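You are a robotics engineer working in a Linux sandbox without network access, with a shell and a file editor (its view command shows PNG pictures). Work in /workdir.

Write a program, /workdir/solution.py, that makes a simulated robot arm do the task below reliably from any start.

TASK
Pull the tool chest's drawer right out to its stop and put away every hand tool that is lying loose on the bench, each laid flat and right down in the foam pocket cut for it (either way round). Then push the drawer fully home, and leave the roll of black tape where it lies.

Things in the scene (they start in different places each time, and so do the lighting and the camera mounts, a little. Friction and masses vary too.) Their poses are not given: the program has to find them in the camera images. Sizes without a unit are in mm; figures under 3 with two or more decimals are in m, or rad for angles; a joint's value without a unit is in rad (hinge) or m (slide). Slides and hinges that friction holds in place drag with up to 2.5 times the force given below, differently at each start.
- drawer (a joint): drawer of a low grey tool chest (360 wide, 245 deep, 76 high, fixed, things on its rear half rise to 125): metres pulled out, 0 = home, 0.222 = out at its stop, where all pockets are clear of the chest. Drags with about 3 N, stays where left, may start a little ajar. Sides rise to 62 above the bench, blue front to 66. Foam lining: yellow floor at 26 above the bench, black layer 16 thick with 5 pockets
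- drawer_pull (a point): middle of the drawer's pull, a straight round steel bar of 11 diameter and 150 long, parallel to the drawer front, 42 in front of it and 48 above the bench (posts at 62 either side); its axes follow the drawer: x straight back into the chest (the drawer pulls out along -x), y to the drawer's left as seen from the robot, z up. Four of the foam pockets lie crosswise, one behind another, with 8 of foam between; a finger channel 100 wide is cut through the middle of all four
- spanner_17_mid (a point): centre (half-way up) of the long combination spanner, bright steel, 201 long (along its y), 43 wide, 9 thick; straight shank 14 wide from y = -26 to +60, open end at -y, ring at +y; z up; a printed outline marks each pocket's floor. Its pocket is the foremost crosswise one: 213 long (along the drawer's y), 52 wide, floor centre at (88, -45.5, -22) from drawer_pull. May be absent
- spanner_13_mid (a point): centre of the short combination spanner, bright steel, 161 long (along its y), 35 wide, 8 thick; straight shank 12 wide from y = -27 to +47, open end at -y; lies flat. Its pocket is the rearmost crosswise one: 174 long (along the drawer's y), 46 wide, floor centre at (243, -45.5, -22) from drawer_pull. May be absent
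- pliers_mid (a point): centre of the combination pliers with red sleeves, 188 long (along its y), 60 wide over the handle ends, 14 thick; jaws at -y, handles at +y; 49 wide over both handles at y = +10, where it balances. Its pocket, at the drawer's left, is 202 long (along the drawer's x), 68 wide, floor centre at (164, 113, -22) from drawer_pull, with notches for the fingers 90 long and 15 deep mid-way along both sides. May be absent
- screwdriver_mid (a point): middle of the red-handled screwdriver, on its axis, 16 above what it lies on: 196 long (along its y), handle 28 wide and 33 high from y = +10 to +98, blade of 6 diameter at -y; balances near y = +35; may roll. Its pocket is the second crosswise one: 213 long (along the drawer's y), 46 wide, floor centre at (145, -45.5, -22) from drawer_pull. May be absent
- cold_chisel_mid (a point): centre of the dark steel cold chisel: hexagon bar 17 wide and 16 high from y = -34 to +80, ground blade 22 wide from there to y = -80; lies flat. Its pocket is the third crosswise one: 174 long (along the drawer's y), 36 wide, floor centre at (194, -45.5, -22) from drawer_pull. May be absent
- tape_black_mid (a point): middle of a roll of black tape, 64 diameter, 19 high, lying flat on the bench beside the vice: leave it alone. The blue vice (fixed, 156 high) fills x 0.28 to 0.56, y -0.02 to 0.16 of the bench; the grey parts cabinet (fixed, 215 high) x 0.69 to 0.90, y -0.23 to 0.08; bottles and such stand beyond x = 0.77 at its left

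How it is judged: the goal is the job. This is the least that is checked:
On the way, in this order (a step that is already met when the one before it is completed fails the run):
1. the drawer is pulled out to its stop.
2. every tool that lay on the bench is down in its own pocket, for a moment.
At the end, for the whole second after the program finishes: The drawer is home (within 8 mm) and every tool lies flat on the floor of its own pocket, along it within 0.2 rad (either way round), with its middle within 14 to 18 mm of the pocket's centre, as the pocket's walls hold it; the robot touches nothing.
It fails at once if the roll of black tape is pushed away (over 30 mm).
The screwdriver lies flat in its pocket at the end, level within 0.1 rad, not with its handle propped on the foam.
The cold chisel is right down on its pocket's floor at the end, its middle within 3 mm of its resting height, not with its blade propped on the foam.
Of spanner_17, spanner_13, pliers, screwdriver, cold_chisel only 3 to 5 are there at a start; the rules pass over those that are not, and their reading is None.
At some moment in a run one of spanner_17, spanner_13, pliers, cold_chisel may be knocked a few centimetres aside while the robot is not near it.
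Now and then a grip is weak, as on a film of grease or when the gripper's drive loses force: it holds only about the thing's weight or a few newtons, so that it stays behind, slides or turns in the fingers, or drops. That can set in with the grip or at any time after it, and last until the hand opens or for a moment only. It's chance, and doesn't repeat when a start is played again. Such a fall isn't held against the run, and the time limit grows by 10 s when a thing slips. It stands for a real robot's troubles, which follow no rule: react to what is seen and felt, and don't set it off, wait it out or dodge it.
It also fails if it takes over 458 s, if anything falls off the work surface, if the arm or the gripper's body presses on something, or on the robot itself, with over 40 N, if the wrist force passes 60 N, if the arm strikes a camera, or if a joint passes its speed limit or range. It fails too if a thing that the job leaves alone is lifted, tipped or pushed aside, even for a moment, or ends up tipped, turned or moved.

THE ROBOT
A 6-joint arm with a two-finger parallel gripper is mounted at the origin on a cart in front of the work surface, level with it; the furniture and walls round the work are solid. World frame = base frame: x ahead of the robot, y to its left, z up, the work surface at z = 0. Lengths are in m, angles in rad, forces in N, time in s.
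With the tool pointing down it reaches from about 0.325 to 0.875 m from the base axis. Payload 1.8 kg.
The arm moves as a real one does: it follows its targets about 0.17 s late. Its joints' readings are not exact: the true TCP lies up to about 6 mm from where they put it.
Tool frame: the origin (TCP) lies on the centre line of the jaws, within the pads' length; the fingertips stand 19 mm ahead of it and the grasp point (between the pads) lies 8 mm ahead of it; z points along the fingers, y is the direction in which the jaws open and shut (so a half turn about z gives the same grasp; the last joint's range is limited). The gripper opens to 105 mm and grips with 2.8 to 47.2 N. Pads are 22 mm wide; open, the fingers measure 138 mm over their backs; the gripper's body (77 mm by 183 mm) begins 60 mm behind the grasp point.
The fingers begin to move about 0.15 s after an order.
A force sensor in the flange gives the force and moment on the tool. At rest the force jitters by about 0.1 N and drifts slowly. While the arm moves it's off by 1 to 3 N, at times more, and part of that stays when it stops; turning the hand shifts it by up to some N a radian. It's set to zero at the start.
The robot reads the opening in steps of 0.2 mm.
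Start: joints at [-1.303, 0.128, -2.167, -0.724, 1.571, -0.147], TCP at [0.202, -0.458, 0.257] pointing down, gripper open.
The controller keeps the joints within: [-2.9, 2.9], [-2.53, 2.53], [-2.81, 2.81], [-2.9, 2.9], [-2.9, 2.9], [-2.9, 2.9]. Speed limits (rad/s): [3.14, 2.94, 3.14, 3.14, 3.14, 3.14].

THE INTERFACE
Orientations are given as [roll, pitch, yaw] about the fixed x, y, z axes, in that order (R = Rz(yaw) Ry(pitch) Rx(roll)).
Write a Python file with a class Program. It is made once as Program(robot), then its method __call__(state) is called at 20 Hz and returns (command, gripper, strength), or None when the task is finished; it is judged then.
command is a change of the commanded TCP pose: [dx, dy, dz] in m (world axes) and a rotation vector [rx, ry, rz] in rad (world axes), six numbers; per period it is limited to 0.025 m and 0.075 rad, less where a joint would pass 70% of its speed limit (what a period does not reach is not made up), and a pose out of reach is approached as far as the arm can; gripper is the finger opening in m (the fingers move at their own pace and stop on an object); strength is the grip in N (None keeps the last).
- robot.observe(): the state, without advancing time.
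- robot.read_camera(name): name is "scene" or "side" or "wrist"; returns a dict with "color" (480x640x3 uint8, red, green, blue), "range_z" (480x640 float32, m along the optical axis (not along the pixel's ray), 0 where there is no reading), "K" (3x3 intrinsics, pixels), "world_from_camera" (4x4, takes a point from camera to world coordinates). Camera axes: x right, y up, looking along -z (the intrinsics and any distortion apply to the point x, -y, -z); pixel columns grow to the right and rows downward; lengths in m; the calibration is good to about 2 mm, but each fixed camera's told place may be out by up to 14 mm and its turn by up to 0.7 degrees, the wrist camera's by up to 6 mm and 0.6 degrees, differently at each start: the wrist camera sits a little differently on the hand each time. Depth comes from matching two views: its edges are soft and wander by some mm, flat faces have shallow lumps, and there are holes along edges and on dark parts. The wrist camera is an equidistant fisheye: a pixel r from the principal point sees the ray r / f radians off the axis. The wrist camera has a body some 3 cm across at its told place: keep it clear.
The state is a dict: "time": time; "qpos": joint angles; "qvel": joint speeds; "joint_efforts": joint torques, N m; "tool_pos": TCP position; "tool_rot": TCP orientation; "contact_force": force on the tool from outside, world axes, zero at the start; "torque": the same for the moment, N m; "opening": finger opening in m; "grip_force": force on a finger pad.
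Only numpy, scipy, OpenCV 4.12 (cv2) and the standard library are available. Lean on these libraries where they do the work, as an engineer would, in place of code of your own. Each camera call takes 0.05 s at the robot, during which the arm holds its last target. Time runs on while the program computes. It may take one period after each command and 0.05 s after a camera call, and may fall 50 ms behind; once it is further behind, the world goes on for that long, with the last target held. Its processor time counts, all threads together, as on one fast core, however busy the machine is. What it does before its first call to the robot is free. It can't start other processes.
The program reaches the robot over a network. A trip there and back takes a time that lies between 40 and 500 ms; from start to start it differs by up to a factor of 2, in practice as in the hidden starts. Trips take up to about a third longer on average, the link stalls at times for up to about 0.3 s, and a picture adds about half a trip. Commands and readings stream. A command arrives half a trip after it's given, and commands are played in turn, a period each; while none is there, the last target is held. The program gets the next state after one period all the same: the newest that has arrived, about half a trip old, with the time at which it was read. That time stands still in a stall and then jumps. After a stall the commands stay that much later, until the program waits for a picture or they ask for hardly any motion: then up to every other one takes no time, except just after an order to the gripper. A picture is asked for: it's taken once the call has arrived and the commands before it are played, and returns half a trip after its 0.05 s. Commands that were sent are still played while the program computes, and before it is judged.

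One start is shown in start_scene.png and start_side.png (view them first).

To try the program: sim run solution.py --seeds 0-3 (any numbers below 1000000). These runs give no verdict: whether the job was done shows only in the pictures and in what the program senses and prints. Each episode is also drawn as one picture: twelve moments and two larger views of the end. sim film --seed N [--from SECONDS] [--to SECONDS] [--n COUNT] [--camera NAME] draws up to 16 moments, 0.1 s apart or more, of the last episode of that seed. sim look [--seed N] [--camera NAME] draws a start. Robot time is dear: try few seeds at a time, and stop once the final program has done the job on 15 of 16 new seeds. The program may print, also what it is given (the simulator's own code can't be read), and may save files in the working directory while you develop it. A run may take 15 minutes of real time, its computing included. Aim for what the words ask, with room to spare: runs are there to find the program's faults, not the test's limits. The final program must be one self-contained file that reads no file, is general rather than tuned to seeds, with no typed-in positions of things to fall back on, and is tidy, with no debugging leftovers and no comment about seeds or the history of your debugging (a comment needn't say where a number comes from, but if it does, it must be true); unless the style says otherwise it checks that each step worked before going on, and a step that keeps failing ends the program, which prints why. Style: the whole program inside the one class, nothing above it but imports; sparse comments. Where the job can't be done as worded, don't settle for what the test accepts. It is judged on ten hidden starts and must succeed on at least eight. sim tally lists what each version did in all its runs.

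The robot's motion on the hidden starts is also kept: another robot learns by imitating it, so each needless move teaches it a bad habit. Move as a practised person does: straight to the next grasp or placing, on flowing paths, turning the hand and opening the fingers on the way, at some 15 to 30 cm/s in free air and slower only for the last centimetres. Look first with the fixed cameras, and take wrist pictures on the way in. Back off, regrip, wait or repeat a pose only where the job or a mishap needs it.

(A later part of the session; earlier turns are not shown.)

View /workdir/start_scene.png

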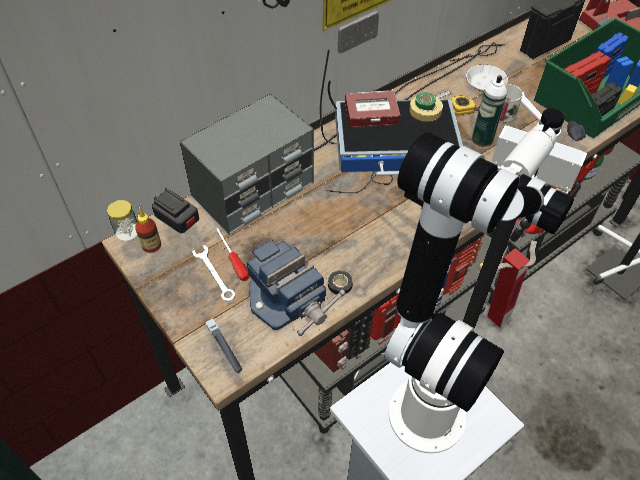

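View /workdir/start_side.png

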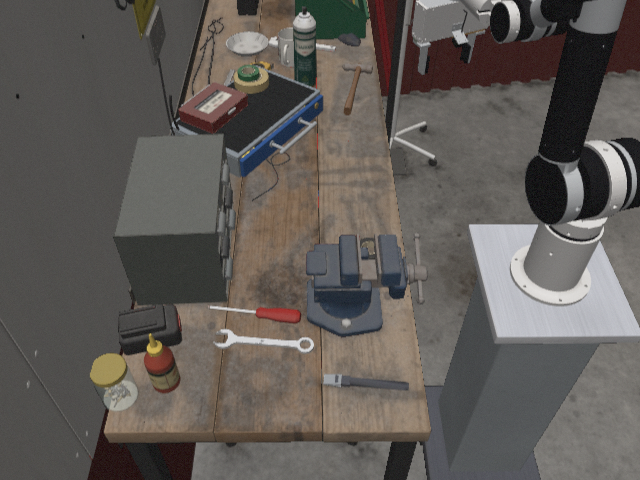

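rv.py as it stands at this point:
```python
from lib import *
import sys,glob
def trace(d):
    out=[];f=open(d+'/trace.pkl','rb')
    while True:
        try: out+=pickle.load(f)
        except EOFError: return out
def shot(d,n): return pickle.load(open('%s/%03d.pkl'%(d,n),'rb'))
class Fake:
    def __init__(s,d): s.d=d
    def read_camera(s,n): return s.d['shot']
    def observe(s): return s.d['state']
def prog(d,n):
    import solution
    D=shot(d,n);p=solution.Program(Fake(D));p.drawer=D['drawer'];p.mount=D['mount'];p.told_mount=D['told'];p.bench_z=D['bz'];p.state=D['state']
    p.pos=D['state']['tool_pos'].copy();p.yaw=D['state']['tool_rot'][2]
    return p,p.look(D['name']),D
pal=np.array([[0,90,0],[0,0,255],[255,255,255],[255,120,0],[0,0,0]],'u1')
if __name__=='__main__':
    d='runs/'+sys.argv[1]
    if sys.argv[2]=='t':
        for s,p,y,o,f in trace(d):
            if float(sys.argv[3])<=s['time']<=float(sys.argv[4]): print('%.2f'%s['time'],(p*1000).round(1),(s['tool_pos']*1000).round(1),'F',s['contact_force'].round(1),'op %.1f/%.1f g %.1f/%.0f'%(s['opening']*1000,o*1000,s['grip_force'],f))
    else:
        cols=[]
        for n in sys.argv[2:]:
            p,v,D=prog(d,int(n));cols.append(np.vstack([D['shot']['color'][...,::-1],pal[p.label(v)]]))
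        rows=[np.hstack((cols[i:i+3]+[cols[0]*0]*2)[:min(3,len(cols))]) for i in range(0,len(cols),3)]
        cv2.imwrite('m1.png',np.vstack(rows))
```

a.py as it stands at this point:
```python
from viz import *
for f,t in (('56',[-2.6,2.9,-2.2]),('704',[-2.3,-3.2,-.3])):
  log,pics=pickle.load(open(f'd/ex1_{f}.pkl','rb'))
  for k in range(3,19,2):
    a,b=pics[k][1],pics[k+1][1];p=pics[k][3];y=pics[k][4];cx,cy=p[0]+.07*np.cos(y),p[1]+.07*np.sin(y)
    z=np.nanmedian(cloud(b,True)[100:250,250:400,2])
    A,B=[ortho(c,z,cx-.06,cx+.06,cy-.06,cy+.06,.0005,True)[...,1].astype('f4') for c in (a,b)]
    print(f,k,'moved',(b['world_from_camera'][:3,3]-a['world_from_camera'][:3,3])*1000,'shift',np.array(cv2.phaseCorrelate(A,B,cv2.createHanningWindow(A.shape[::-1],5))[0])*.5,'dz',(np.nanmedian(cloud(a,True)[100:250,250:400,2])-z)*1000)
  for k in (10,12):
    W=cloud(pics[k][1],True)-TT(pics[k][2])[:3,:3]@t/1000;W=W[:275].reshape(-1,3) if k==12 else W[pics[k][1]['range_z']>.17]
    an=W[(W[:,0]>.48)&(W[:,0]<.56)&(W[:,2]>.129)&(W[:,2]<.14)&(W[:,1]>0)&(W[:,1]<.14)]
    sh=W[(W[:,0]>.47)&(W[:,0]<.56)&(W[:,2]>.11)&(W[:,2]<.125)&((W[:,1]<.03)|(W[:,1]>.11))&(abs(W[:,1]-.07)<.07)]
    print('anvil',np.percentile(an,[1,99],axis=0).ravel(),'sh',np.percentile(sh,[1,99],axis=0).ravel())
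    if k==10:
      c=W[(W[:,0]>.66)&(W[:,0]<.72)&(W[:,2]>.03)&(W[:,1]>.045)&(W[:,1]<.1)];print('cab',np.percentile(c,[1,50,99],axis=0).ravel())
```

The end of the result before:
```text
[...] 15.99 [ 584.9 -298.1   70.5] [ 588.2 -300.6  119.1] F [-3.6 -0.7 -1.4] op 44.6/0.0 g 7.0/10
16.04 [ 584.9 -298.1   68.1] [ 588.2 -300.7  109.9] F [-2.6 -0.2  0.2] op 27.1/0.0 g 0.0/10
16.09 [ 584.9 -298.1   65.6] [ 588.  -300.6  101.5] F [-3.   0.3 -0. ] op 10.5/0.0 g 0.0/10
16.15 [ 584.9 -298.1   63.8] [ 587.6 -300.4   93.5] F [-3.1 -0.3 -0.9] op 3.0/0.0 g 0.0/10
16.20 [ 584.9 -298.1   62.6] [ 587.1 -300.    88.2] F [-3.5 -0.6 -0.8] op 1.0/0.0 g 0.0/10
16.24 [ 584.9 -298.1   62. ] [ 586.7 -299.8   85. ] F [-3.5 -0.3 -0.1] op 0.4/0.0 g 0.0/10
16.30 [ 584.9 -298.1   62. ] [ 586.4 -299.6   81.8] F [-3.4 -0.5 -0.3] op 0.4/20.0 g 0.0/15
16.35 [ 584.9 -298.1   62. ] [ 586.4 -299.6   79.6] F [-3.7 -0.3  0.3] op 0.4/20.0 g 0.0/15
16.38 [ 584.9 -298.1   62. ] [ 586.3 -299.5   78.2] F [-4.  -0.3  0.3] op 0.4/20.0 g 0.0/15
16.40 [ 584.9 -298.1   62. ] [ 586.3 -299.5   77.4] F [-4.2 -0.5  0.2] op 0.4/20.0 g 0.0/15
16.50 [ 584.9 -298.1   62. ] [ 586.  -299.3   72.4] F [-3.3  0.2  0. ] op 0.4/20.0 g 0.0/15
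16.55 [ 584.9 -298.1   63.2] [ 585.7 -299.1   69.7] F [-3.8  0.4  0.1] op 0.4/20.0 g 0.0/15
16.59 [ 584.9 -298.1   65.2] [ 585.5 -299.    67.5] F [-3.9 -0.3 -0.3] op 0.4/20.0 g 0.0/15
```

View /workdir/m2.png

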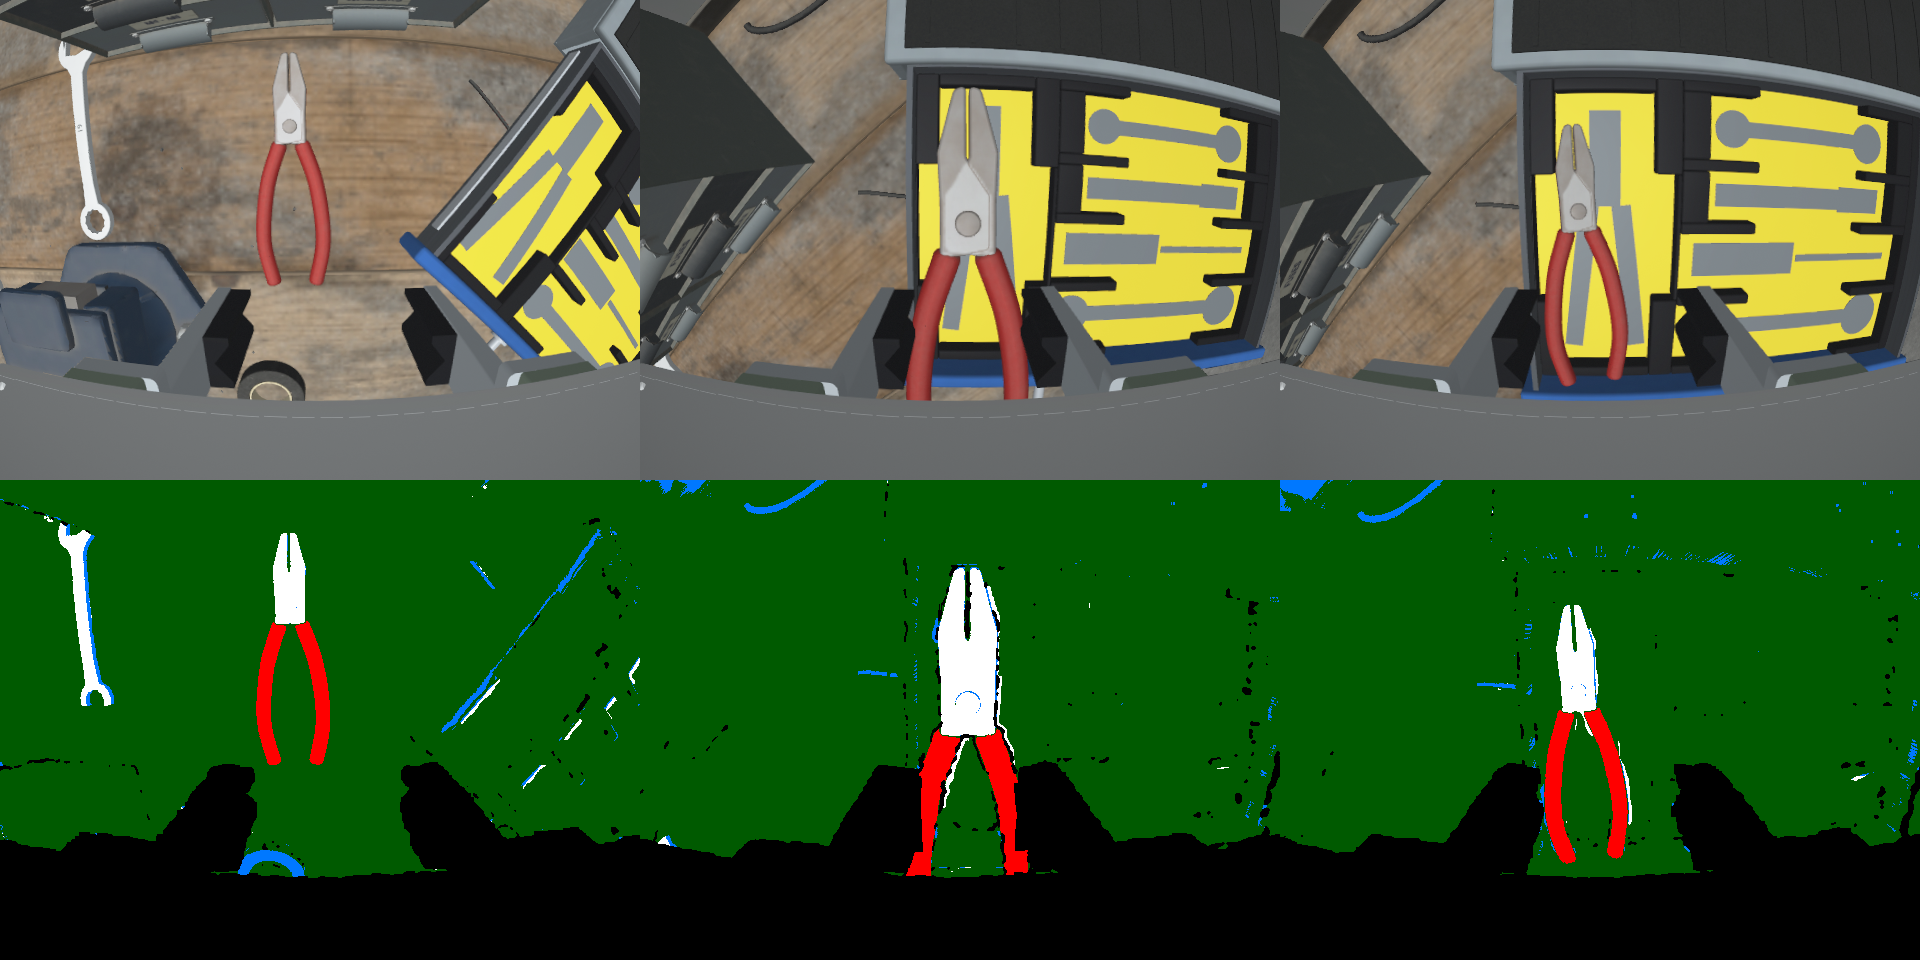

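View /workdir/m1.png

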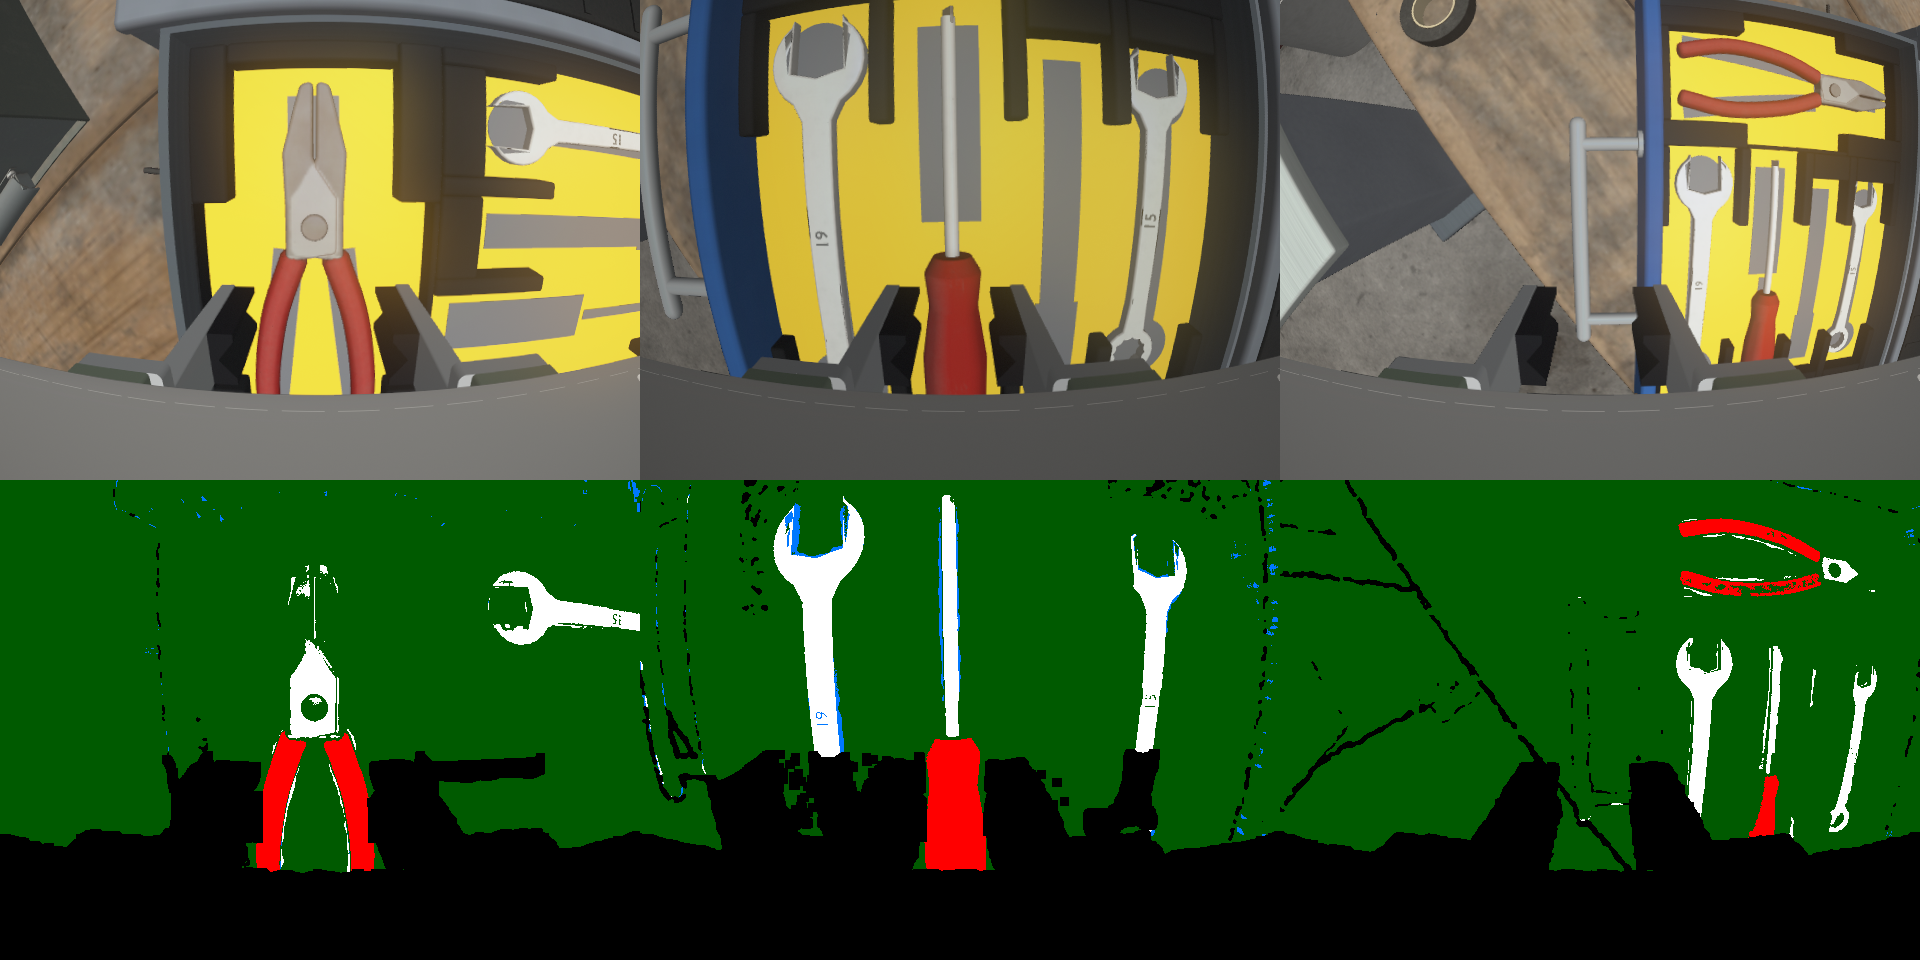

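```bash
cd /workdir; cat > a.py <<'E'
from rv import *
ims=[]
for n in (6,12,15):
    p,v,D=prog('runs/19923_881',n)
    ims.append(np.vstack([D['shot']['color'][...,::-1],pal[p.label(v,above=v.hand[2]-.085)],hcol(np.where(v.seen,v.z,np.nan),.02,.17)]))
cv2.imwrite('m1.png',np.hstack(ims))
E
python3 a.py; python3 rv.py 19923_881 t 6.3 9.8 | awk 'NR%2'; python3 rv.py 19923_881 t 58 61.6 | awk 'NR%2'
```

View /workdir/m1.png

```text
6.33 [ 551.  -396.    51.9] [ 551.7 -396.7   65.4] F [-1.4  9.2 -0.5] op 34.0/0.0 g 0.0/10
6.42 [ 551.  -396.    51.9] [ 551.8 -396.8   61.4] F [-1.2  9.3  0.4] op 34.0/0.0 g 0.0/10
6.53 [ 551.  -396.    51.9] [ 551.8 -396.8   57. ] F [-0.7  8.7  0.1] op 34.0/0.0 g 0.0/10
6.62 [ 551.  -396.    51.9] [ 551.4 -396.4   53.7] F [-0.9  9.6  0.1] op 33.4/0.0 g 0.0/10
6.70 [ 551.  -396.    51.9] [ 551.3 -396.3   53. ] F [-1.3  9.   0.2] op 23.5/0.0 g 0.0/10
6.83 [ 549.9 -395.2   51.9] [ 551.3 -396.3   53. ] F [-4.5 11.6  0.3] op 10.9/0.0 g 10.0/10
6.92 [ 543.6 -391.    51.9] [ 551.2 -396.3   52.9] F [-2.8 10.8 -0.8] op 10.9/0.0 g 10.0/10
7.03 [ 530.4 -382.1   51.9] [ 551.3 -396.3   53. ] F [-3.1 10.8 -0.8] op 10.9/0.0 g 10.0/10
7.12 [ 513.9 -370.9   51.9] [ 551.3 -396.3   53. ] F [-2.7 10.7 -0.6] op 10.9/0.0 g 10.0/10
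7.22 [ 497.4 -359.7   51.9] [ 551.2 -396.3   53. ] F [-2.6 10.6 -0.8] op 10.9/0.0 g 10.0/10
7.30 [ 480.9 -348.6   51.9] [ 551.3 -396.3   53. ] F [-2.7 10.5 -1.2] op 10.9/0.0 g 10.0/10
7.42 [ 464.3 -337.4   51.9] [ 550.3 -395.6   52.9] F [3.  1.6 7.9] op 10.9/0.0 g 10.0/10
7.52 [ 447.8 -326.3   51.9] [ 545.4 -392.1   52.8] F [ 0.7 -6.5 15.3] op 10.9/0.0 g 10.0/10
7.62 [ 431.3 -315.1   51.9] [ 532.2 -382.3   52.5] F [-3.3 -8.7 12. ] op 10.9/0.0 g 10.0/10
7.72 [ 414.7 -303.9   51.9] [ 516.6 -371.7   52.5] F [-3.  -9.1 11. ] op 10.9/0.0 g 10.0/10
7.81 [ 398.2 -292.8   51.9] [ 503.1 -362.6   52.6] F [-3.7 -8.  11.2] op 10.9/0.0 g 10.0/10
7.92 [ 384.6 -283.6   51.9] [ 485.4 -350.6   52.8] F [-4.1 -8.7 11.3] op 10.9/0.0 g 10.0/10
8.03 [ 377.5 -278.8   51.9] [ 467.6 -338.6   52.9] F [-3.5 -6.6 11.4] op 10.9/0.0 g 10.0/10
8.12 [ 373.3 -276.    51.9] [ 451.2 -327.6   53.1] F [-1.8 -7.3 11.5] op 10.9/0.0 g 10.0/10
8.22 [ 369.7 -273.5   51.9] [ 434.8 -316.5   53.2] F [-2.8 -6.7 11.9] op 10.9/0.0 g 10.0/10
8.32 [ 368.6 -272.8   51.9] [ 419.7 -306.3   53.3] F [-2.7 -6.5 12.6] op 10.9/0.0 g 10.0/10
8.42 [ 368.6 -272.8   51.9] [ 403.9 -295.6   53.4] F [-2.7 -4.9 15.8] op 10.9/0.0 g 10.0/10
8.53 [ 368.6 -272.8   51.9] [ 390.5 -286.5   53.5] F [-3.9 -3.8 16.6] op 10.9/0.0 g 10.0/10
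8.62 [ 368.6 -272.8   51.9] [ 383.5 -281.8   53.6] F [-3.  -3.7 16.3] op 10.9/0.0 g 10.0/10
8.72 [ 368.6 -272.8   51.9] [ 378.4 -278.3   53.7] F [-3.  -4.4 15.3] op 10.9/0.0 g 10.0/10
8.80 [ 368.6 -272.8   51.9] [ 375.2 -276.2   53.7] F [-3.5 -4.2 15.6] op 10.9/0.0 g 10.0/10
8.90 [ 368.6 -272.8   51.9] [ 374.3 -275.6   53.8] F [  9.3 -10.9  -1.5] op 11.3/25.1 g 10.0/15
9.03 [ 368.6 -272.8   51.9] [ 373.8 -275.3   53.8] F [  8.9 -11.9  -3.1] op 12.5/25.1 g 10.0/15
9.12 [ 368.6 -272.8   53.1] [ 373.7 -275.2   53.8] F [  8.9 -12.   -3.1] op 12.7/25.1 g 10.0/15
9.21 [ 368.6 -272.8   57.4] [ 373.7 -275.2   53.9] F [  8.7 -12.1  -3.1] op 12.9/25.1 g 10.0/15
9.32 [ 368.6 -272.8   66.3] [ 373.9 -275.3   53.9] F [ 18.1 -18.3 -13.8] op 12.3/25.1 g 15.1/15
9.43 [ 368.6 -272.8   83. ] [ 373.6 -275.1   53.8] F [ 5.9 -9.1 -2.6] op 13.1/25.1 g 8.1/15
9.53 [ 368.8 -272.7  105.1] [ 371.3 -271.6   52.2] F [-1.4  9.4 -0. ] op 22.9/25.1 g 0.0/15
9.62 [ 371.8 -270.   122.8] [ 370.8 -271.1   51.8] F [-1.   9.2  0.7] op 24.7/29.5 g 0.0/15
9.72 [ 379.3 -263.2  136.6] [ 369.7 -270.6   52.1] F [ 3.3  7.3 -4.3] op 25.1/29.5 g 2.1/15
58.03 [ 372.3 -280.9   53.2] [ 372.8 -281.8   71.4] F [-1.7  9.   0.4] op 34.0/0.0 g 0.0/10
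58.12 [ 372.3 -280.9   53.2] [ 372.9 -281.9   66.8] F [-1.2  8.9  0.8] op 34.0/0.0 g 0.0/10
58.23 [ 372.3 -280.9   53.2] [ 372.6 -281.6   61.5] F [-1.2  9.6 -0.2] op 34.0/0.0 g 0.0/10
58.33 [ 372.3 -280.9   53.2] [ 371.8 -280.7   56.4] F [-0.9  9.6 -0.2] op 34.0/0.0 g 0.0/10
58.42 [ 372.3 -280.9   53.2] [ 371.4 -280.3   54.1] F [-1.2  8.9  0.3] op 27.5/0.0 g 0.0/10
58.52 [ 372.3 -280.9   53.2] [ 371.5 -280.4   54. ] F [-1.2  9.1  0.5] op 11.9/0.0 g 0.0/10
58.63 [ 373.4 -281.6   53.2] [ 371.6 -280.5   54.1] F [ 3.5  6.  -6.9] op 10.9/0.0 g 10.0/10
58.73 [ 379.6 -285.8   53.2] [ 371.6 -280.5   54.1] F [ 3.5  6.  -7.1] op 10.9/0.0 g 10.0/10
58.83 [ 392.4 -294.4   53.2] [ 371.6 -280.5   54.1] F [ 3.5  5.9 -6.9] op 10.9/0.0 g 10.0/10
58.93 [ 408.8 -305.4   53.2] [ 371.6 -280.5   54.1] F [ 3.8  6.2 -7. ] op 10.9/0.0 g 10.0/10
59.02 [ 425.1 -316.4   53.2] [ 371.6 -280.5   54.1] F [ 3.6  6.  -7.1] op 10.9/0.0 g 10.0/10
59.12 [ 441.4 -327.4   53.2] [ 371.6 -280.5   54.1] F [ 2.6  6.5 -6.5] op 10.9/0.0 g 10.0/10
59.23 [ 457.8 -338.4   53.2] [ 373.4 -281.6   54.1] F [-12.   12.3  -0.7] op 10.9/0.0 g 10.0/10
59.33 [ 474.1 -349.4   53.2] [ 380.4 -286.4   54. ] F [-10.   14.3   1.5] op 10.9/0.0 g 10.0/10
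59.42 [ 490.4 -360.3   53.2] [ 393.  -294.9   53.9] F [-9.1 13.3 -0.4] op 10.9/0.0 g 10.0/10
59.52 [ 506.8 -371.3   53.2] [ 408.2 -305.2   53.8] F [-8.8 13.1 -1.5] op 10.9/0.0 g 10.0/10
59.62 [ 523.1 -382.3   53.2] [ 424.2 -316.    53.6] F [-8.4 12.3 -0.6] op 10.9/0.0 g 10.0/10
59.73 [ 538.7 -392.8   53.2] [ 440.4 -326.9   53.5] F [-9.1 13.2 -1.1] op 10.9/0.0 g 10.0/10
59.83 [ 548.5 -399.4   53.2] [ 456.6 -337.9   53.4] F [-8.9 12.4 -1.9] op 10.9/0.0 g 10.0/10
59.93 [ 553.2 -402.6   53.2] [ 474.3 -349.9   53.2] F [-8.6 11.7 -1.1] op 10.9/0.0 g 10.0/10
60.01 [ 557.3 -405.3   53.2] [ 486.6 -358.1   53.1] F [-9.4 12.2 -2.1] op 10.9/0.0 g 10.0/10
60.13 [ 559.9 -407.    53.2] [ 507.  -371.9   53. ] F [-9.6 12.2 -2.1] op 10.9/0.0 g 10.0/10
60.23 [ 559.9 -407.    53.2] [ 523.1 -382.8   52.8] F [-8.2 10.6 -1.5] op 10.9/0.0 g 10.0/10
60.33 [ 559.9 -407.    53.2] [ 536.8 -392.1   52.7] F [-6.1 10.5 -2.1] op 10.9/0.0 g 10.0/10
60.43 [ 559.9 -407.    53.2] [ 545.9 -398.2   52.6] F [-7.  10.1 -1.1] op 10.9/0.0 g 10.0/10
60.52 [ 559.9 -407.    53.2] [ 551.  -401.6   52.6] F [-7.7 10.3 -1.5] op 10.9/0.0 g 10.0/10
60.62 [ 559.9 -407.    53.2] [ 554.9 -404.3   52.6] F [-7.5 10.6 -2.3] op 10.9/0.0 g 10.0/10
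60.73 [ 559.9 -407.    53.2] [ 556.6 -405.4   52.4] F [-19.3  18.9  10.9] op 12.9/0.0 g 10.0/10
60.83 [ 559.9 -407.    53.2] [ 556.9 -405.7   52.5] F [-18.9  18.6   8.6] op 13.9/0.0 g 10.0/10
60.92 [ 559.9 -407.    53.2] [ 557.  -405.8   52.5] F [-19.   18.7   8.6] op 14.1/27.9 g 10.0/15
61.02 [ 559.9 -407.    53.2] [ 557.1 -405.8   52.5] F [-19.1  18.8   8.2] op 14.3/27.9 g 10.0/15
61.12 [ 559.8 -407.    54.5] [ 557.1 -405.8   52.5] F [-19.1  18.5   8.3] op 14.3/27.9 g 10.0/15
61.22 [ 559.5 -406.8   62.2] [ 557.1 -405.8   52.4] F [-19.4  18.9   8.3] op 14.3/27.9 g 10.0/15
61.33 [ 558.9 -406.4   78.1] [ 557.  -405.7   52.4] F [-26.   24.3  16.1] op 13.7/27.9 g 14.9/15
61.42 [ 558.1 -405.9  101.4] [ 557.  -405.7   52.4] F [-27.   25.4  17.3] op 13.7/27.9 g 15.0/15
61.53 [ 557.4 -405.4  121.3] [ 558.8 -407.2   54.2] F [-1.5  8.6  0.2] op 25.1/27.9 g 0.0/15
```

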